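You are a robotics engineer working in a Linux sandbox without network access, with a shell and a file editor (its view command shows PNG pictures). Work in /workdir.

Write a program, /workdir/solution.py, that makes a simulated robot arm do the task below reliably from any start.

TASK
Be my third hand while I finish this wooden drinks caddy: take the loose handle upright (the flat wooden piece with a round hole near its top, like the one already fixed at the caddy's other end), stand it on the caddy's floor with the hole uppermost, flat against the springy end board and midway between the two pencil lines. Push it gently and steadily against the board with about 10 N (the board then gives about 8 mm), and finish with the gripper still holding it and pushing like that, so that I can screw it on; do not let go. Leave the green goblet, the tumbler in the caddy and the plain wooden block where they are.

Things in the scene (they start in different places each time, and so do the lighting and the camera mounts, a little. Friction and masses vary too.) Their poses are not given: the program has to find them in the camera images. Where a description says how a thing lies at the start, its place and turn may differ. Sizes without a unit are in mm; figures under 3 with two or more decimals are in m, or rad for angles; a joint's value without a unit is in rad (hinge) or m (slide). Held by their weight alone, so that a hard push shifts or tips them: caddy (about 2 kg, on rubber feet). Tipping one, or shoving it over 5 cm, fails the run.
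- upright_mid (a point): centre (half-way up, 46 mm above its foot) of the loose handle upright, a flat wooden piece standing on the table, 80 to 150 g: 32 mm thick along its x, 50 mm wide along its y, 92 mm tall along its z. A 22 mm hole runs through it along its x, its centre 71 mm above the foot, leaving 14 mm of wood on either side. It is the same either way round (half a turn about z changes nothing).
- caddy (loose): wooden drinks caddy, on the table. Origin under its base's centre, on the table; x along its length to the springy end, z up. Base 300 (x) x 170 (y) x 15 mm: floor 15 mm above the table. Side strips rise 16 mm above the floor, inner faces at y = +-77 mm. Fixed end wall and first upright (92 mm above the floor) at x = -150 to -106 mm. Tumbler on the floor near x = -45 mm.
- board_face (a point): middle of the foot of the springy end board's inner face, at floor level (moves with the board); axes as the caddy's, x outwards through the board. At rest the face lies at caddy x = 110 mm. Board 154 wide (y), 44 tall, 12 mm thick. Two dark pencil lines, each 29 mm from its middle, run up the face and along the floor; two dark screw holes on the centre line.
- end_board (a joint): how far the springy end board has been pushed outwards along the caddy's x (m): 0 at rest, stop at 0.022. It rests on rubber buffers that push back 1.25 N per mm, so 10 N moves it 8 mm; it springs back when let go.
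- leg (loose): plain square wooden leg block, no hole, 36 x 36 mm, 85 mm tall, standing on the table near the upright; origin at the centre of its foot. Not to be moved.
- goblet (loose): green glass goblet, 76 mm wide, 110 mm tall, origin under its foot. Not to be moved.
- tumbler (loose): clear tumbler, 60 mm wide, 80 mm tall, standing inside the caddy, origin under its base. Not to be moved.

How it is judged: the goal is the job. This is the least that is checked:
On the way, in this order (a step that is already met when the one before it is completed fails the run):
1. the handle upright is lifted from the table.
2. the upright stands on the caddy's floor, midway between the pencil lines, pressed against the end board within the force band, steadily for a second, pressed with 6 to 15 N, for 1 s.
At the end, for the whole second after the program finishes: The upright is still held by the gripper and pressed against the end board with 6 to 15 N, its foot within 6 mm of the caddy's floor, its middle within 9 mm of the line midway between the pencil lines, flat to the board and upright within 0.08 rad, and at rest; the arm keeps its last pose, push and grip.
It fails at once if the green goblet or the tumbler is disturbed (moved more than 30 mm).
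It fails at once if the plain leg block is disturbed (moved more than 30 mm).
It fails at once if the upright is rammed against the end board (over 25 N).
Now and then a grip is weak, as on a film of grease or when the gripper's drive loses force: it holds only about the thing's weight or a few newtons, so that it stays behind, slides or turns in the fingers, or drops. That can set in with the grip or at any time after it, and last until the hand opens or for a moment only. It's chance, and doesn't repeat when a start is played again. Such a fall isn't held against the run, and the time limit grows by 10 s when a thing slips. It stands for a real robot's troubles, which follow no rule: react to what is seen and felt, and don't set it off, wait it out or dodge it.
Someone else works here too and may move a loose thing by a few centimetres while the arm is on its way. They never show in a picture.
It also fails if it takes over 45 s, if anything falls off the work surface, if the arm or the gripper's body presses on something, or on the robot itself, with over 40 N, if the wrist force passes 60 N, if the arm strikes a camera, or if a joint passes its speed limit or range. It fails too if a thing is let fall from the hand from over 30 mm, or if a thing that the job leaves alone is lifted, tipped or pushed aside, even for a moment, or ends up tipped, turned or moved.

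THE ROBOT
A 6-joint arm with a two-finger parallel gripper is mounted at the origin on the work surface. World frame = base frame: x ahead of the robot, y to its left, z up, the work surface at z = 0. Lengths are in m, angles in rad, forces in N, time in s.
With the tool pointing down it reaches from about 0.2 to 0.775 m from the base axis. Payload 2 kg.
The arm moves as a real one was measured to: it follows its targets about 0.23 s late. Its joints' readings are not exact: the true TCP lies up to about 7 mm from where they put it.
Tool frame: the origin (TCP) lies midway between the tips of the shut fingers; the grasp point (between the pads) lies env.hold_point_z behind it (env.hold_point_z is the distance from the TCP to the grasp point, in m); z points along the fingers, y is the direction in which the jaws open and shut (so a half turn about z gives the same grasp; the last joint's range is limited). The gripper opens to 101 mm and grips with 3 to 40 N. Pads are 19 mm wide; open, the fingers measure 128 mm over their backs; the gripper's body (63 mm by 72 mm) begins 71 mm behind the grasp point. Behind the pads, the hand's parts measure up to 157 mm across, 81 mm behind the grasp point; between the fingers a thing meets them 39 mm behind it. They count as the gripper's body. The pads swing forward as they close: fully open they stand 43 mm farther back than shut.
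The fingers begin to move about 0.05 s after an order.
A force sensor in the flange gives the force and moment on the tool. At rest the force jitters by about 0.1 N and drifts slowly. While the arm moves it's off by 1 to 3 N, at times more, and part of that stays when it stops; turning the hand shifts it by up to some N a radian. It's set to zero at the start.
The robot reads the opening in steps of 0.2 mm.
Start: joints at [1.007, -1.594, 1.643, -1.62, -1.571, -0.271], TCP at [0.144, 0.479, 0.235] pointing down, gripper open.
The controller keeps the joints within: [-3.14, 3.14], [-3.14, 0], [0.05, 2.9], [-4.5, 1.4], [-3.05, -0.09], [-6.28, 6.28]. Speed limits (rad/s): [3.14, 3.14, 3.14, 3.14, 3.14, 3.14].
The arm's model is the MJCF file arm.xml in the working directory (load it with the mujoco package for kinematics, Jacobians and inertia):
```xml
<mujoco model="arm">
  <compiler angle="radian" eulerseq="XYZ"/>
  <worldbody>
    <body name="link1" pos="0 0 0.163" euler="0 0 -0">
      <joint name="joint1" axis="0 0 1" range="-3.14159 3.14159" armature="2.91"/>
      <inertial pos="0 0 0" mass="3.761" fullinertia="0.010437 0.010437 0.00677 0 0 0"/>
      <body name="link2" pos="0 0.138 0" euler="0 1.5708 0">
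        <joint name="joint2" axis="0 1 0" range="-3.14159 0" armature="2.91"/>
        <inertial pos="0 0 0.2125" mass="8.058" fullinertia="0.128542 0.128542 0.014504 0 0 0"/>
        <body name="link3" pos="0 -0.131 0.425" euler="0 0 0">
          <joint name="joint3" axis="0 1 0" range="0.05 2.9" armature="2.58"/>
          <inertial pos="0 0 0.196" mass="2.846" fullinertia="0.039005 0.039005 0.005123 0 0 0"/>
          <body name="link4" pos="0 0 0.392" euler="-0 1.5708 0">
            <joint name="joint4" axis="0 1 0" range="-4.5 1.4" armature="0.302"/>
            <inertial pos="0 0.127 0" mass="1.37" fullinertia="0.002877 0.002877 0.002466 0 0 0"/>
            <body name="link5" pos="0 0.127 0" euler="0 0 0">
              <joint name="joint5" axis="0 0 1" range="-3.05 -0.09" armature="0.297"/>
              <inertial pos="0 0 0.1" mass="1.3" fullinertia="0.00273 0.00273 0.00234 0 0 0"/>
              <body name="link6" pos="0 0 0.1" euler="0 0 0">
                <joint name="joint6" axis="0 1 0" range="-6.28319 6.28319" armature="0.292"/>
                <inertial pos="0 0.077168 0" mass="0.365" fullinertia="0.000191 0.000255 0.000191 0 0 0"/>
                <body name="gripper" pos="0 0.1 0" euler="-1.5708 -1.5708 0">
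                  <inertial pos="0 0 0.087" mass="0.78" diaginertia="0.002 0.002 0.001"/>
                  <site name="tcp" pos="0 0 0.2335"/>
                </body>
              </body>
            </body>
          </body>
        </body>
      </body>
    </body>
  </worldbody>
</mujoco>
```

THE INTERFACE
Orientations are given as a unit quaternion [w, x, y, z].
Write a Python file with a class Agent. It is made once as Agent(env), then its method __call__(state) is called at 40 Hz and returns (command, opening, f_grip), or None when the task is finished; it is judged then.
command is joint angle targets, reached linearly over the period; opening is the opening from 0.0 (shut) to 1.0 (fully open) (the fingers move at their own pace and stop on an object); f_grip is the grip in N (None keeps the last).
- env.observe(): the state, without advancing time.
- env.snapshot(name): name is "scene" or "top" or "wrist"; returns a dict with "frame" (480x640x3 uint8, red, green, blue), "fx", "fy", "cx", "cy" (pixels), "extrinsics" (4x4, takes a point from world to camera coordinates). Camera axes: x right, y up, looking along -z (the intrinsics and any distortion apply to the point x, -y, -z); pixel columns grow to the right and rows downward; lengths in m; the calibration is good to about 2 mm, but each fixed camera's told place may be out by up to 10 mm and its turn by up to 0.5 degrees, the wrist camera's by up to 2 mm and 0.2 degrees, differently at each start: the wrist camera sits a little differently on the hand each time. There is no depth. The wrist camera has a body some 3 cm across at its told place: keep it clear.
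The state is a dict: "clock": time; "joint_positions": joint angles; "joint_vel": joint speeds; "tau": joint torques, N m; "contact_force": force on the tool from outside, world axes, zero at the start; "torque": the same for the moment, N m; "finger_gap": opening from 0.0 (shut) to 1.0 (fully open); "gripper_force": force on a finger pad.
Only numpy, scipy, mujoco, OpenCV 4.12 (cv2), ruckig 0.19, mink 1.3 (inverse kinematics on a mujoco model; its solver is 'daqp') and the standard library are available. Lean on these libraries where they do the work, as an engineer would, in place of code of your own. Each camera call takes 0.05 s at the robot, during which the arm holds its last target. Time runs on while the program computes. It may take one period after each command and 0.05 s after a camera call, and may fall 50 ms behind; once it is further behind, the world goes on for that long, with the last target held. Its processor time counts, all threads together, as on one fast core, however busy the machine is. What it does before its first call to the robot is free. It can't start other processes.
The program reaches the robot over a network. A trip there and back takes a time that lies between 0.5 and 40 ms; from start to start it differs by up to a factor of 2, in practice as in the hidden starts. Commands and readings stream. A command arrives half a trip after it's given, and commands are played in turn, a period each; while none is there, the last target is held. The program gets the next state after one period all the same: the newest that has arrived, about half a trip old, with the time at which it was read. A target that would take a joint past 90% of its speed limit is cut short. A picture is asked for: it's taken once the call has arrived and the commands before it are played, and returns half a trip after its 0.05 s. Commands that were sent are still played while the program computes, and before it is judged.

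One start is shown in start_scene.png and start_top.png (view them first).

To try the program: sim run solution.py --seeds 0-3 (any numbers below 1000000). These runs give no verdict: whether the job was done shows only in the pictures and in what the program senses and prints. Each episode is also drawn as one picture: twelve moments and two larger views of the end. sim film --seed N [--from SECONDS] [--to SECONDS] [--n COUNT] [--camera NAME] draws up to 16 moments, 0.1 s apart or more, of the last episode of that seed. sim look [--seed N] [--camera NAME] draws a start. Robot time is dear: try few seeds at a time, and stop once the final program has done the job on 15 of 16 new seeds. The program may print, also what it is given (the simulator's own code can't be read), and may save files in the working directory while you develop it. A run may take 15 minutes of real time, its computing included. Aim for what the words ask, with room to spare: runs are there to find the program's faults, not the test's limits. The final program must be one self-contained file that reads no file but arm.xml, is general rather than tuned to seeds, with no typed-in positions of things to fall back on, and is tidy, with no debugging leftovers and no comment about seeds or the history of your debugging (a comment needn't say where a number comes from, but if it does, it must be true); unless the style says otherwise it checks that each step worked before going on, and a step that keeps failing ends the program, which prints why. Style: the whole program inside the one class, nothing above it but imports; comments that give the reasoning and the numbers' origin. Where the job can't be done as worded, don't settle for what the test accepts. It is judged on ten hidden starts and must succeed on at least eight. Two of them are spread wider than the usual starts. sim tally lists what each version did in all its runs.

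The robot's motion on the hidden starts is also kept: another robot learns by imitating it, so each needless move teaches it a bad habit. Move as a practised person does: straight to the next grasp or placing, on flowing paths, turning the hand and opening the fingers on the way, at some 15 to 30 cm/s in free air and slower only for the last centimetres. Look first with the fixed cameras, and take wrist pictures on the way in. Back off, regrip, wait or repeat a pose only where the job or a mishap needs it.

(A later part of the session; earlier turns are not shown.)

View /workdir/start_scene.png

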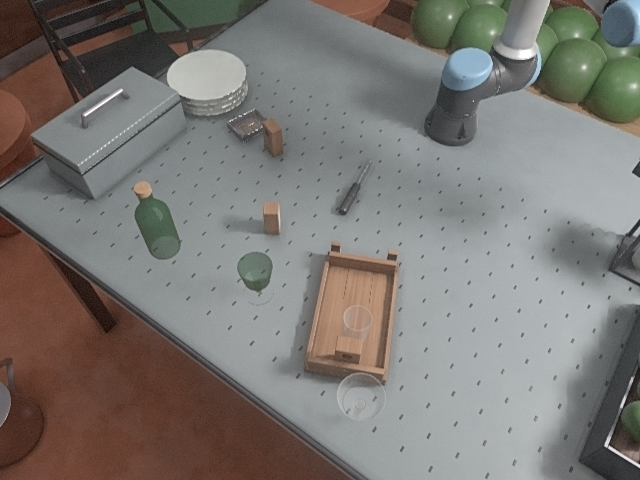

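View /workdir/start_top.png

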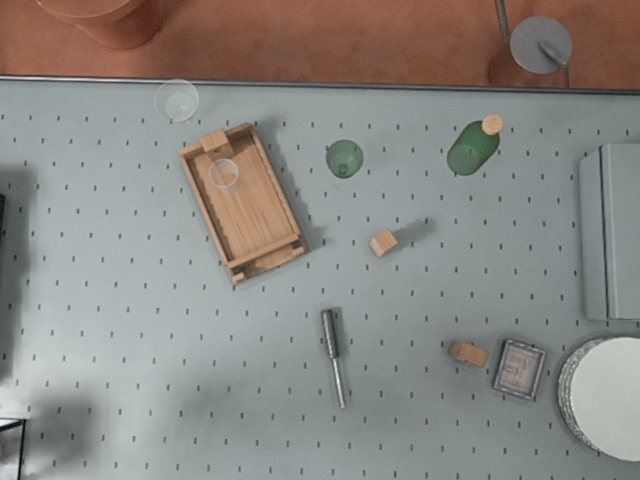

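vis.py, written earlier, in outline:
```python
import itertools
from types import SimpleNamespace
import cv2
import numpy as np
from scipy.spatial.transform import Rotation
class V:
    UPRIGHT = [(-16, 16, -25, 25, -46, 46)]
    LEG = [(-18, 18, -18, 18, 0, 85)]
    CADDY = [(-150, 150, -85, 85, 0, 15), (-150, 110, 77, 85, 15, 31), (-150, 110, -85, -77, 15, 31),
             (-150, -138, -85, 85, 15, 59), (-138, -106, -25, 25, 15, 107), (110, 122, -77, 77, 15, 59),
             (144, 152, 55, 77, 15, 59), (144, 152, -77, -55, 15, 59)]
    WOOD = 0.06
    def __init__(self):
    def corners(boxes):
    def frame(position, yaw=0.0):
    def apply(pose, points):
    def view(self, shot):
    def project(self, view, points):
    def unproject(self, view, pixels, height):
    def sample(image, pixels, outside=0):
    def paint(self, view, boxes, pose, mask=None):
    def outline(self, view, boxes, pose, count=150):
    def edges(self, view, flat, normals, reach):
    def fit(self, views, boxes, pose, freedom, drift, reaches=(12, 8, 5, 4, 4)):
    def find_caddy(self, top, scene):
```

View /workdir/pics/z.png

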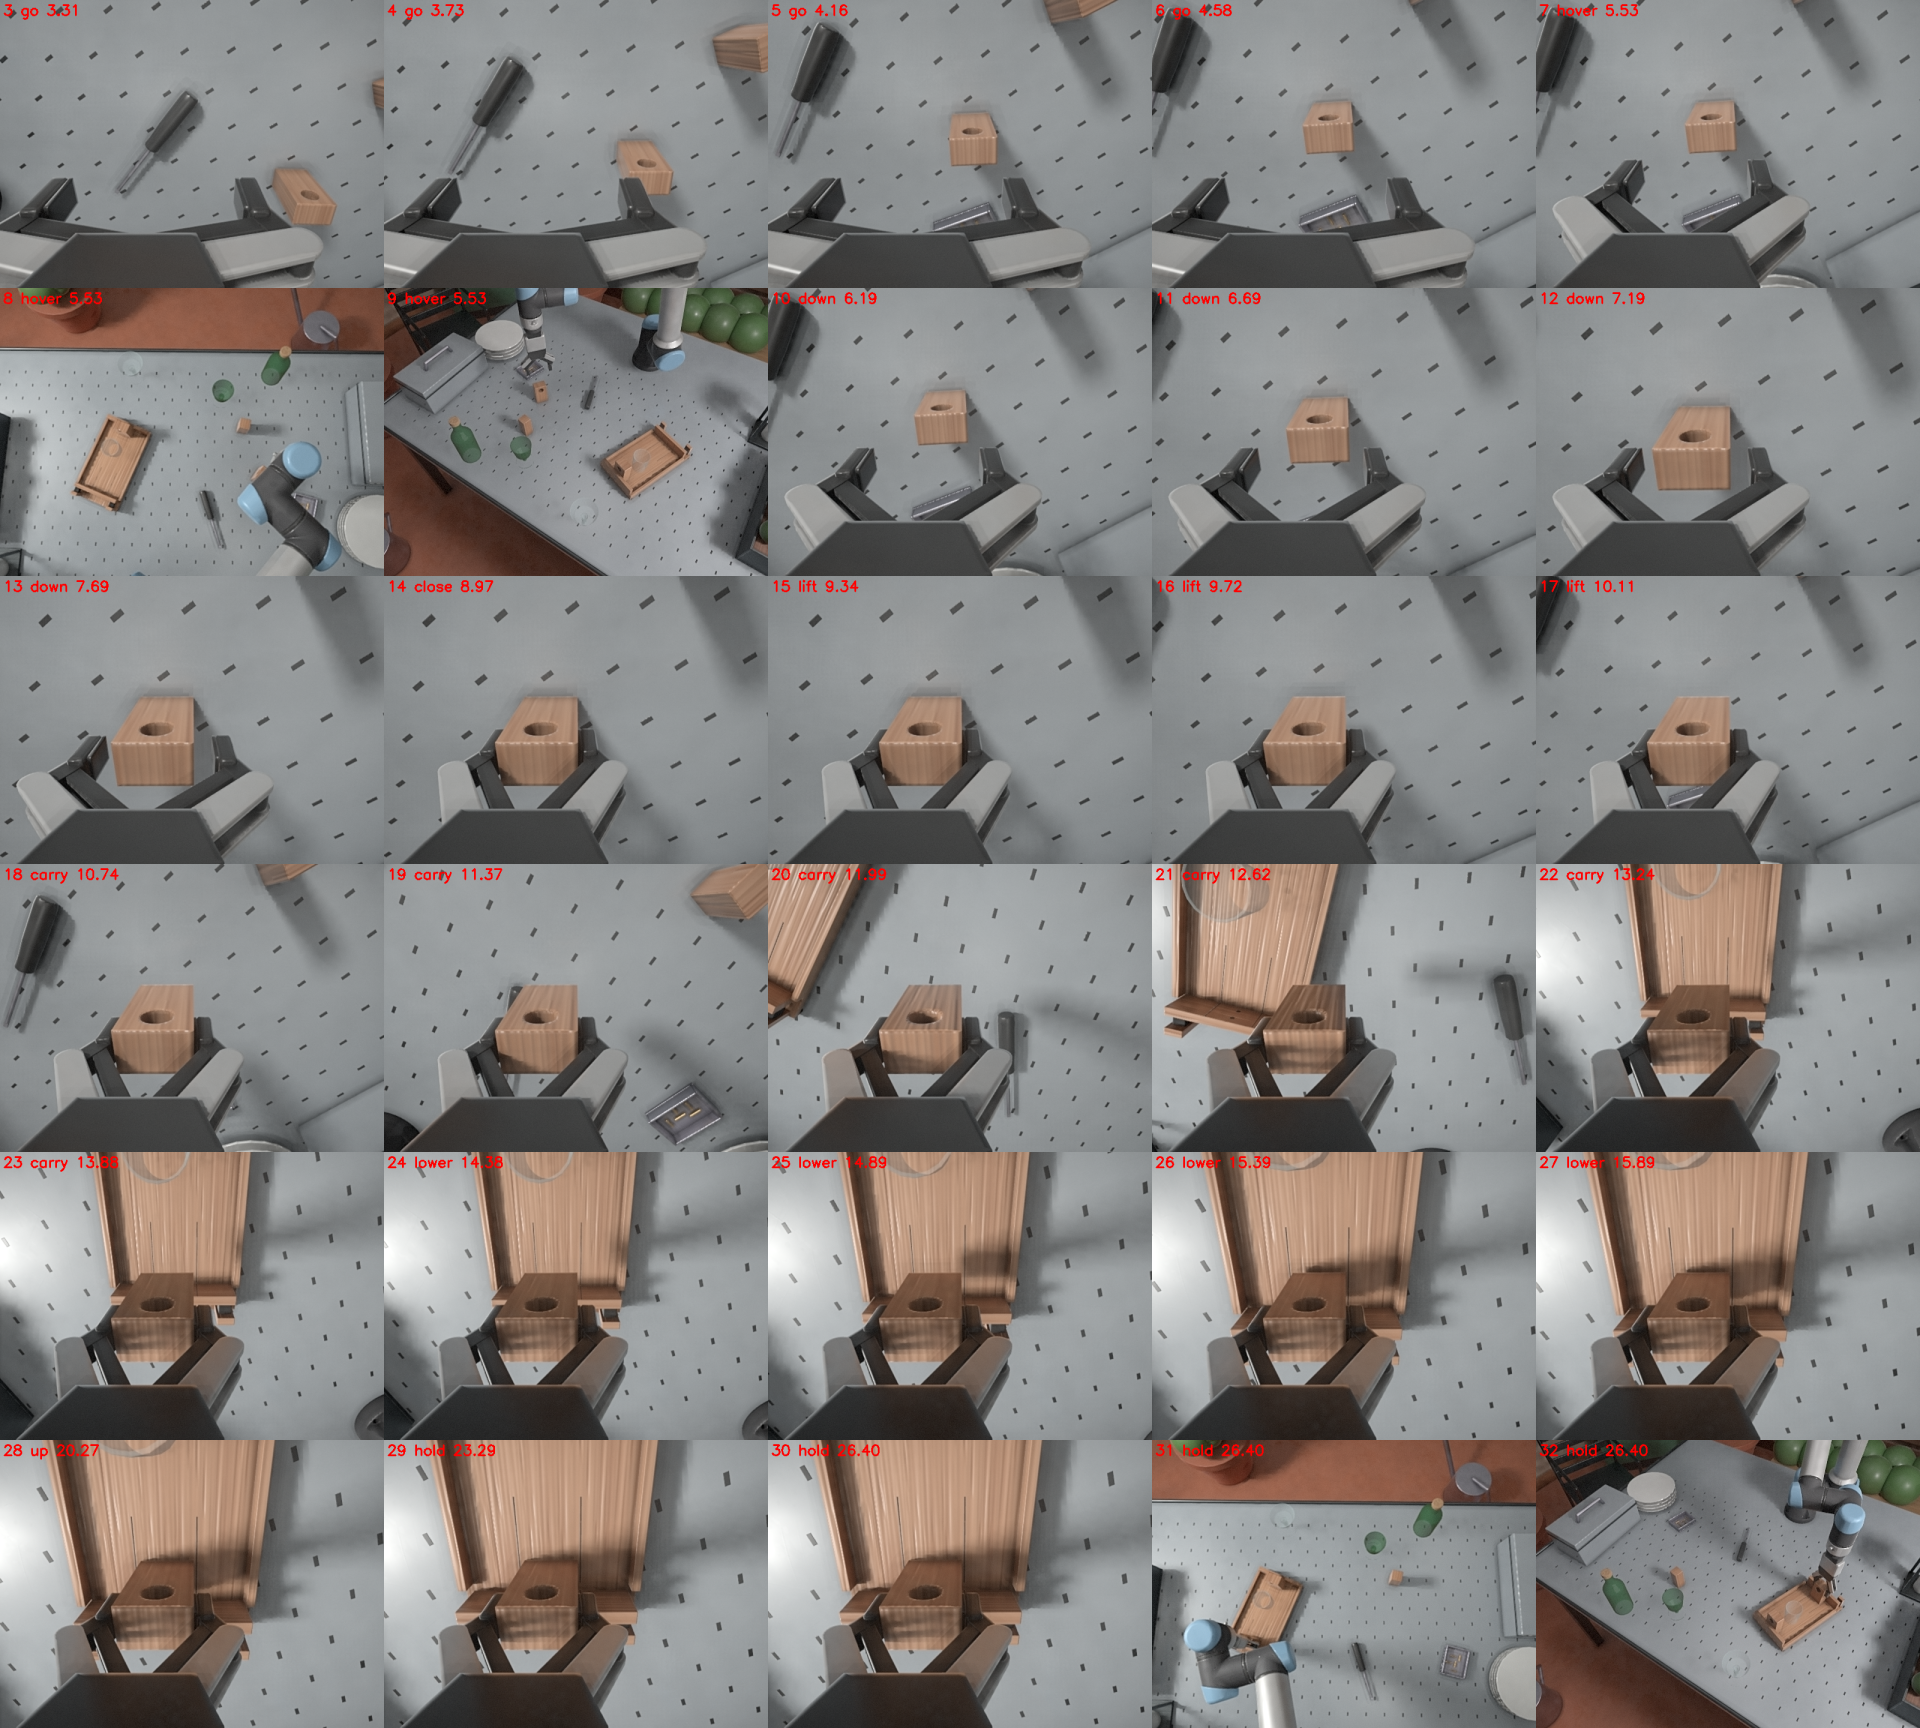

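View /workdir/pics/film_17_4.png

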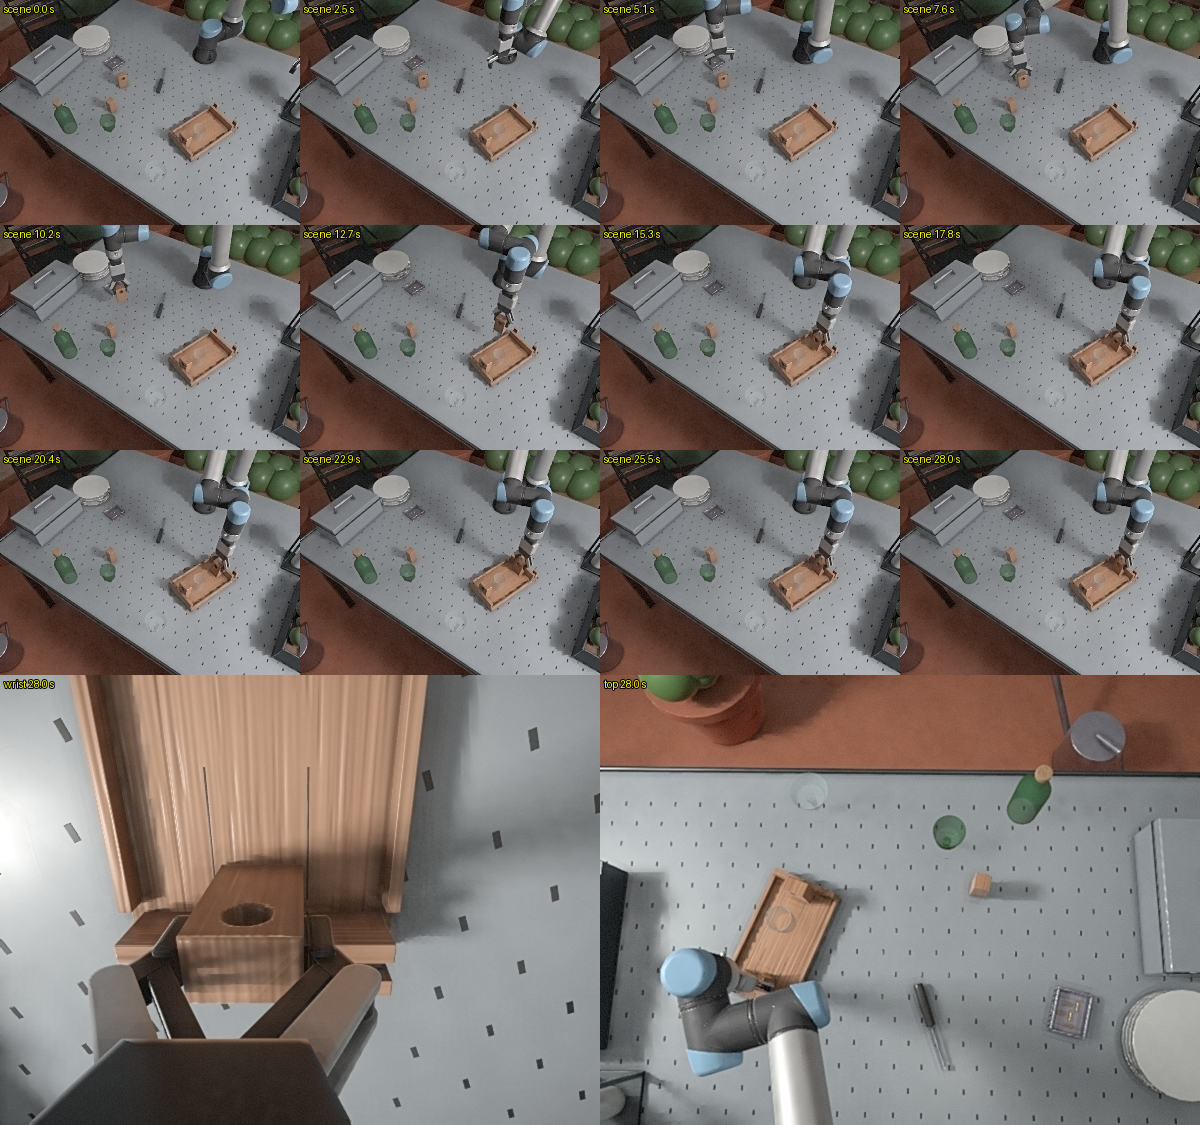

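```bash
cd /workdir; cat > t3.py <<'E'
from vis import *
import pickle,mujoco
np.set_printoptions(precision=3,suppress=True,linewidth=200)
log,pics=pickle.load(open('data/ex.pkl','rb'));v=V()
g=lambda i:cv2.cvtColor(pics[i][3]['frame'],cv2.COLOR_RGB2GRAY)
a=np.dstack([g(28),g(29),g(29)])[150:420,100:420];b=np.dstack([g(8),g(31),g(31)])[180:360,100:313]
c=np.dstack([g(14),g(27),g(27)])[150:420,100:420]
cv2.imwrite('pics/z.png',np.hstack([cv2.resize(x,(640,540),interpolation=cv2.INTER_CUBIC) for x in (a,b,c)]))
for tag,st,u,T,q,o in log:
    if 22.1<st['clock']<22.7: print('%.3f'%st['clock'],T[:3,3]*1000,st['contact_force'],st['torque'])
m=mujoco.MjModel.from_xml_path('arm.xml');d=mujoco.MjData(m)
def fk(q):
    d.qpos[:]=q;mujoco.mj_kinematics(m,d);T=np.eye(4);T[:3,:3]=d.site_xmat[0].reshape(3,3);T[:3,3]=d.site_xpos[0];return T
mount=np.linalg.inv(fk(pics[7][2]['joint_positions']))@np.linalg.inv(pics[7][3]['extrinsics']);print(mount)
U=v.frame([.475,-.288,.046],.944)
for i in (3,4,5,6,7,10,11,12,13):
    w=v.view(pics[i][3]);f=v.fit([w],v.shapes['upright'],U,[.02,.02,.005,0,0,.3],0,(20,12,6,4,4))
    H=np.linalg.inv(pics[i][3]['extrinsics'])@np.linalg.inv(mount)
    print(i,f.pose[:3,3]*1000,np.arctan2(f.pose[1,0],f.pose[0,0]).round(3),f.match.round(2),f.sd[:3]*1000,H[:3,3]*1000,fk(pics[i][2]['joint_positions'])[:3,3]*1000,fk(pics[i][4]['joint_positions'])[:3,3]*1000)
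C=v.frame([.513,.238,.0],2.764);t=[]
for i in (20,21,22,23,25,27):
    w=v.view(pics[i][3]);w.hidden[300:,85:420]=255;w.hidden[390:]=255;w.hidden[250:,150:370]=255;w.hidden[195:,180:330]=255
    f=v.fit([w],v.shapes['caddy'],C,[.02,.02,.005,0,0,.3],0,(20,12,6,4,4))
    print(i,f.pose[:3,3]*1000,np.arctan2(f.pose[1,0],f.pose[0,0]).round(3),f.match.round(2),f.sd[:3]*1000,f.n)
    if i in(21,22):
        im=cv2.resize(w.rgb[:,:,::-1],None,fx=2.5,fy=2.5,interpolation=cv2.INTER_CUBIC)
        for box in v.project(w,v.apply(f.pose,v.shapes['caddy'])):
            for p in range(8):
                for k in (1,2,4):
                    if p<p^k: cv2.line(im,tuple((box[p]*2.5+.75).astype(int)),tuple((box[p^k]*2.5+.75).astype(int)),(255,0,0),1)
        t.append(im[:900,:950] if i==21 else im[:900,250:1200])
cv2.imwrite('pics/z2.png',np.hstack(t))
E
python t3.py
```

View /workdir/pics/z.png

View /workdir/pics/z2.png

```text
22.117 [425.222 272.238  65.992] [ 7.559  4.202 -2.631] [-0.521 -2.05  -0.175]
22.142 [425.019 272.317  66.   ] [ 7.71   3.776 -2.595] [-0.555 -2.121 -0.179]
22.167 [424.815 272.39   66.006] [ 8.146  4.103 -2.627] [-0.575 -2.208 -0.187]
22.192 [424.61  272.473  66.014] [ 8.36   4.048 -2.783] [-0.596 -2.293 -0.194]
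22.217 [424.417 272.563  66.032] [ 8.893  4.227 -3.105] [-0.623 -2.391 -0.207]
22.242 [424.209 272.636  66.034] [ 8.835  4.012 -2.933] [-0.651 -2.461 -0.211]
22.267 [424.006 272.713  66.045] [ 9.398  3.897 -3.14 ] [-0.676 -2.54  -0.214]
22.292 [423.809 272.789  66.059] [ 9.426  3.623 -3.233] [-0.7   -2.629 -0.22 ]
22.317 [423.612 272.874  66.076] [ 9.347  3.845 -2.942] [-0.722 -2.704 -0.228]
22.342 [423.403 272.954  66.076] [ 9.81   3.668 -3.375] [-0.755 -2.775 -0.233]
22.367 [423.222 273.025  66.091] [10.618  3.935 -3.156] [-0.783 -2.844 -0.237]
22.392 [423.028 273.098  66.099] [10.218  3.581 -2.984] [-0.807 -2.912 -0.242]
22.417 [422.86  273.159  66.109] [10.185  3.307 -2.902] [-0.913 -2.948 -0.244]
22.442 [422.722 273.211  66.129] [10.054  3.628 -3.493] [-0.854 -2.963 -0.256]
22.467 [422.605 273.255  66.127] [10.019  3.35  -3.499] [-0.858 -3.007 -0.257]
22.492 [422.501 273.303  66.128] [10.135  3.36  -3.21 ] [-0.87  -3.043 -0.253]
22.517 [422.414 273.325  66.125] [10.185  2.949 -3.395] [-0.959 -2.968 -0.252]
22.542 [422.321 273.348  66.131] [ 9.692  3.054 -3.106] [-1.003 -2.817 -0.234]
22.567 [422.234 273.357  66.129] [ 9.323  2.626 -2.81 ] [-1.016 -2.716 -0.223]
22.592 [422.146 273.382  66.115] [ 9.146  2.509 -2.679] [-1.012 -2.658 -0.224]
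22.617 [422.095 273.405  66.117] [ 9.013  2.734 -2.471] [-1.014 -2.672 -0.224]
22.642 [422.048 273.417  66.108] [ 9.085  2.745 -2.731] [-1.015 -2.695 -0.229]
22.667 [422.026 273.42   66.117] [ 9.267  2.75  -2.794] [-1.016 -2.709 -0.219]
22.692 [422.005 273.441  66.121] [ 9.266  2.595 -2.951] [-1.018 -2.723 -0.226]
[[ 0.001  0.92   0.392  0.088]
 [ 1.    -0.001 -0.     0.024]
 [ 0.     0.392 -0.92  -0.174]
 [ 0.     0.     0.     1.   ]]
3 [ 477.086 -290.908   45.947] 0.957 0.95 [0.225 1.226 1.244] [391.273 -89.385 171.684] [388.976 -84.144 172.24 ] [ 395.954 -100.111  170.526]
4 [ 476.398 -290.382   44.867] 0.949 0.77 [0.225 0.976 1.467] [ 425.656 -169.294  162.9  ] [ 423.353 -164.022  163.455] [ 430.355 -180.065  161.746]
5 [ 475.515 -288.334   46.038] 0.949 0.92 [0.33  0.509 1.208] [ 458.738 -246.427  154.184] [ 456.897 -242.12   154.677] [ 462.095 -254.359  153.21 ]
6 [ 475.119 -288.147   45.601] 0.945 0.92 [0.393 0.344 1.174] [ 471.845 -277.887  150.166] [ 471.683 -277.526  150.204] [ 472.076 -278.437  150.095]
7 [ 475.127 -288.084   45.709] 0.944 0.92 [0.396 0.337 1.173] [ 472.524 -279.464  150.005] [ 472.524 -279.464  150.005] [ 472.521 -279.467  149.998]
10 [ 475.137 -287.973   45.739] 0.944 0.92 [0.385 0.325 1.088] [ 472.92  -280.479  139.558] [ 472.871 -280.322  141.402] [ 473.028 -280.833  135.532]
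11 [ 475.304 -287.838   46.215] 0.944 0.9 [0.332 0.275 0.775] [ 473.975 -283.931   99.513] [ 473.919 -283.72   101.891] [ 474.103 -284.349   94.687]
12 [ 475.596 -287.671   46.875] 0.943 0.87 [0.279 0.229 0.509] [ 474.923 -287.318   58.933] [ 474.912 -287.193   60.648] [ 474.963 -287.523   56.072]
13 [ 475.654 -287.71    46.951] 0.942 0.86 [0.272 0.22  0.463] [ 475.127 -288.061   49.876] [ 475.125 -288.058   49.898] [ 475.135 -288.069   49.826]
20 [518.43  234.256  -0.201] 2.764 0.95 [3.351 3.011 4.863] 27
21 [518.168 235.351   1.222] 2.762 0.85 [0.765 0.624 0.939] 84
22 [519.685 234.712   3.329] 2.762 0.95 [2.06  0.897 0.822] 54
23 [520.731 234.398   3.534] 2.763 0.93 [1.236 0.634 0.877] 52
25 [520.409 234.594   3.432] 2.762 0.94 [1.896 0.846 0.619] 45
27 [518.042 235.729   3.471] 2.763 0.94 [0.963 0.448 0.488] 43
```

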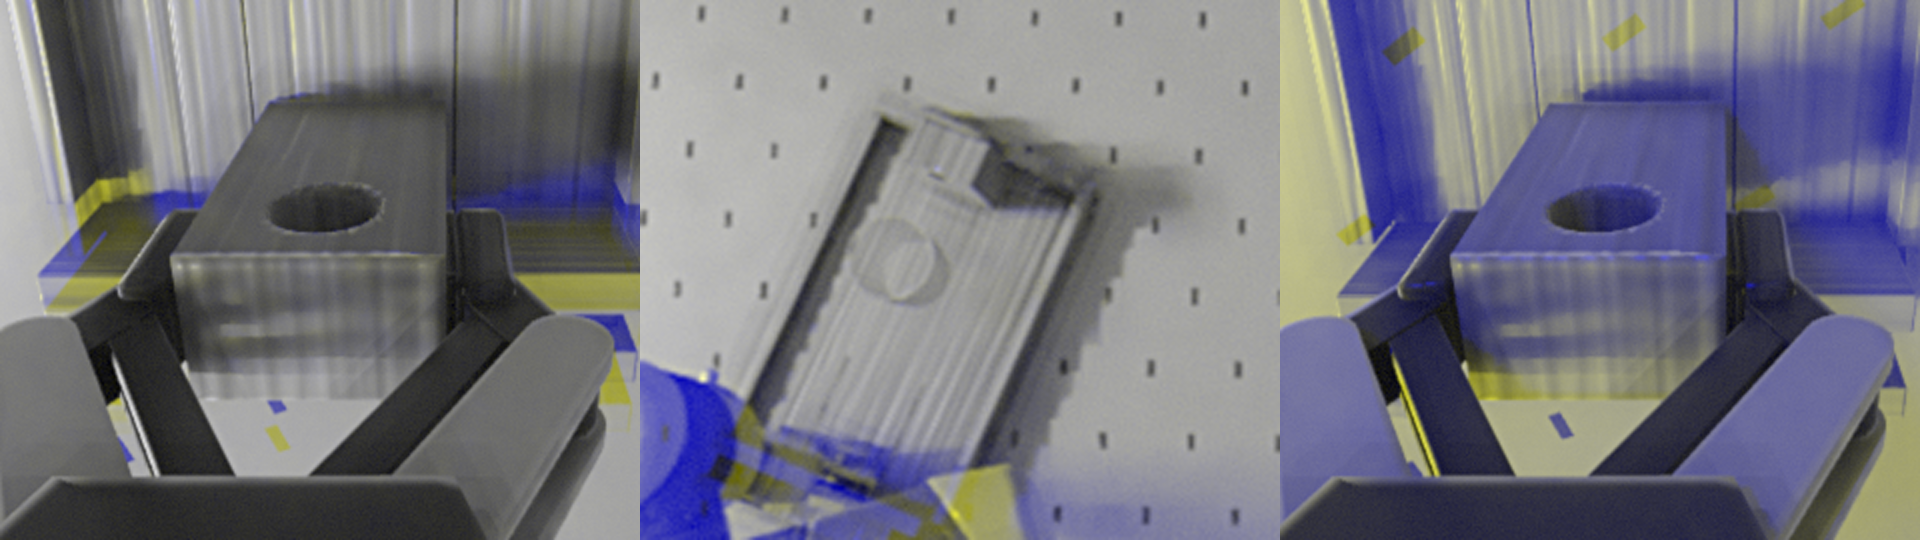

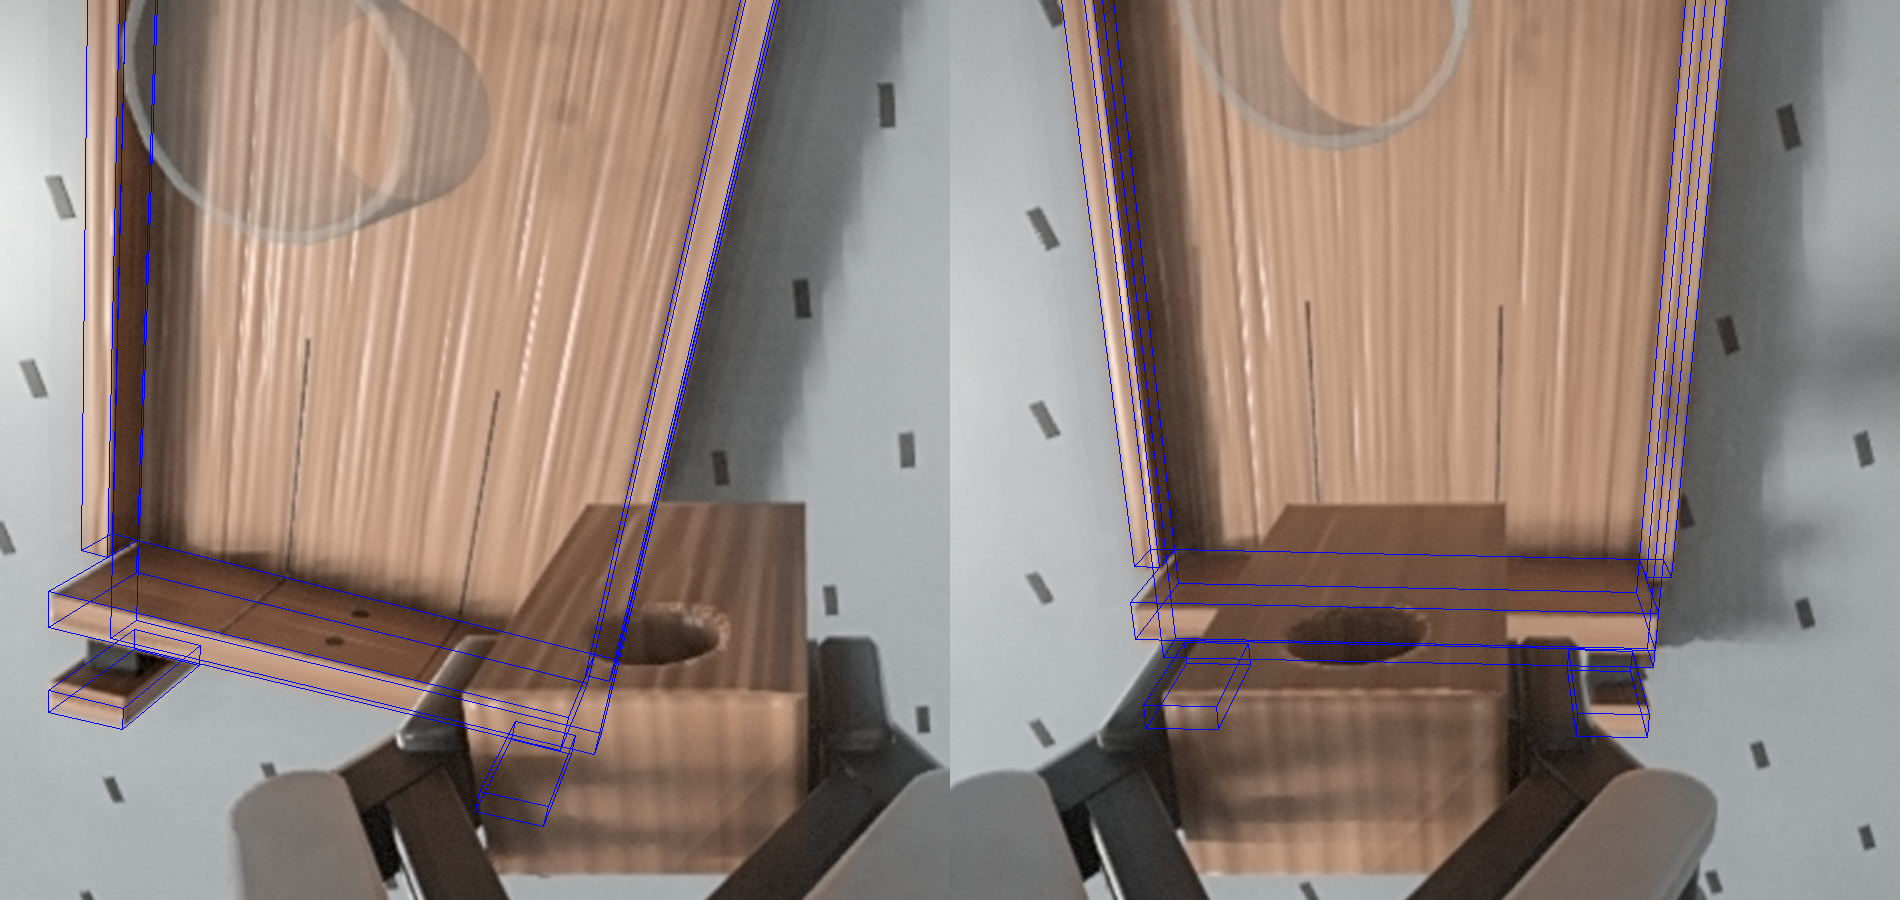

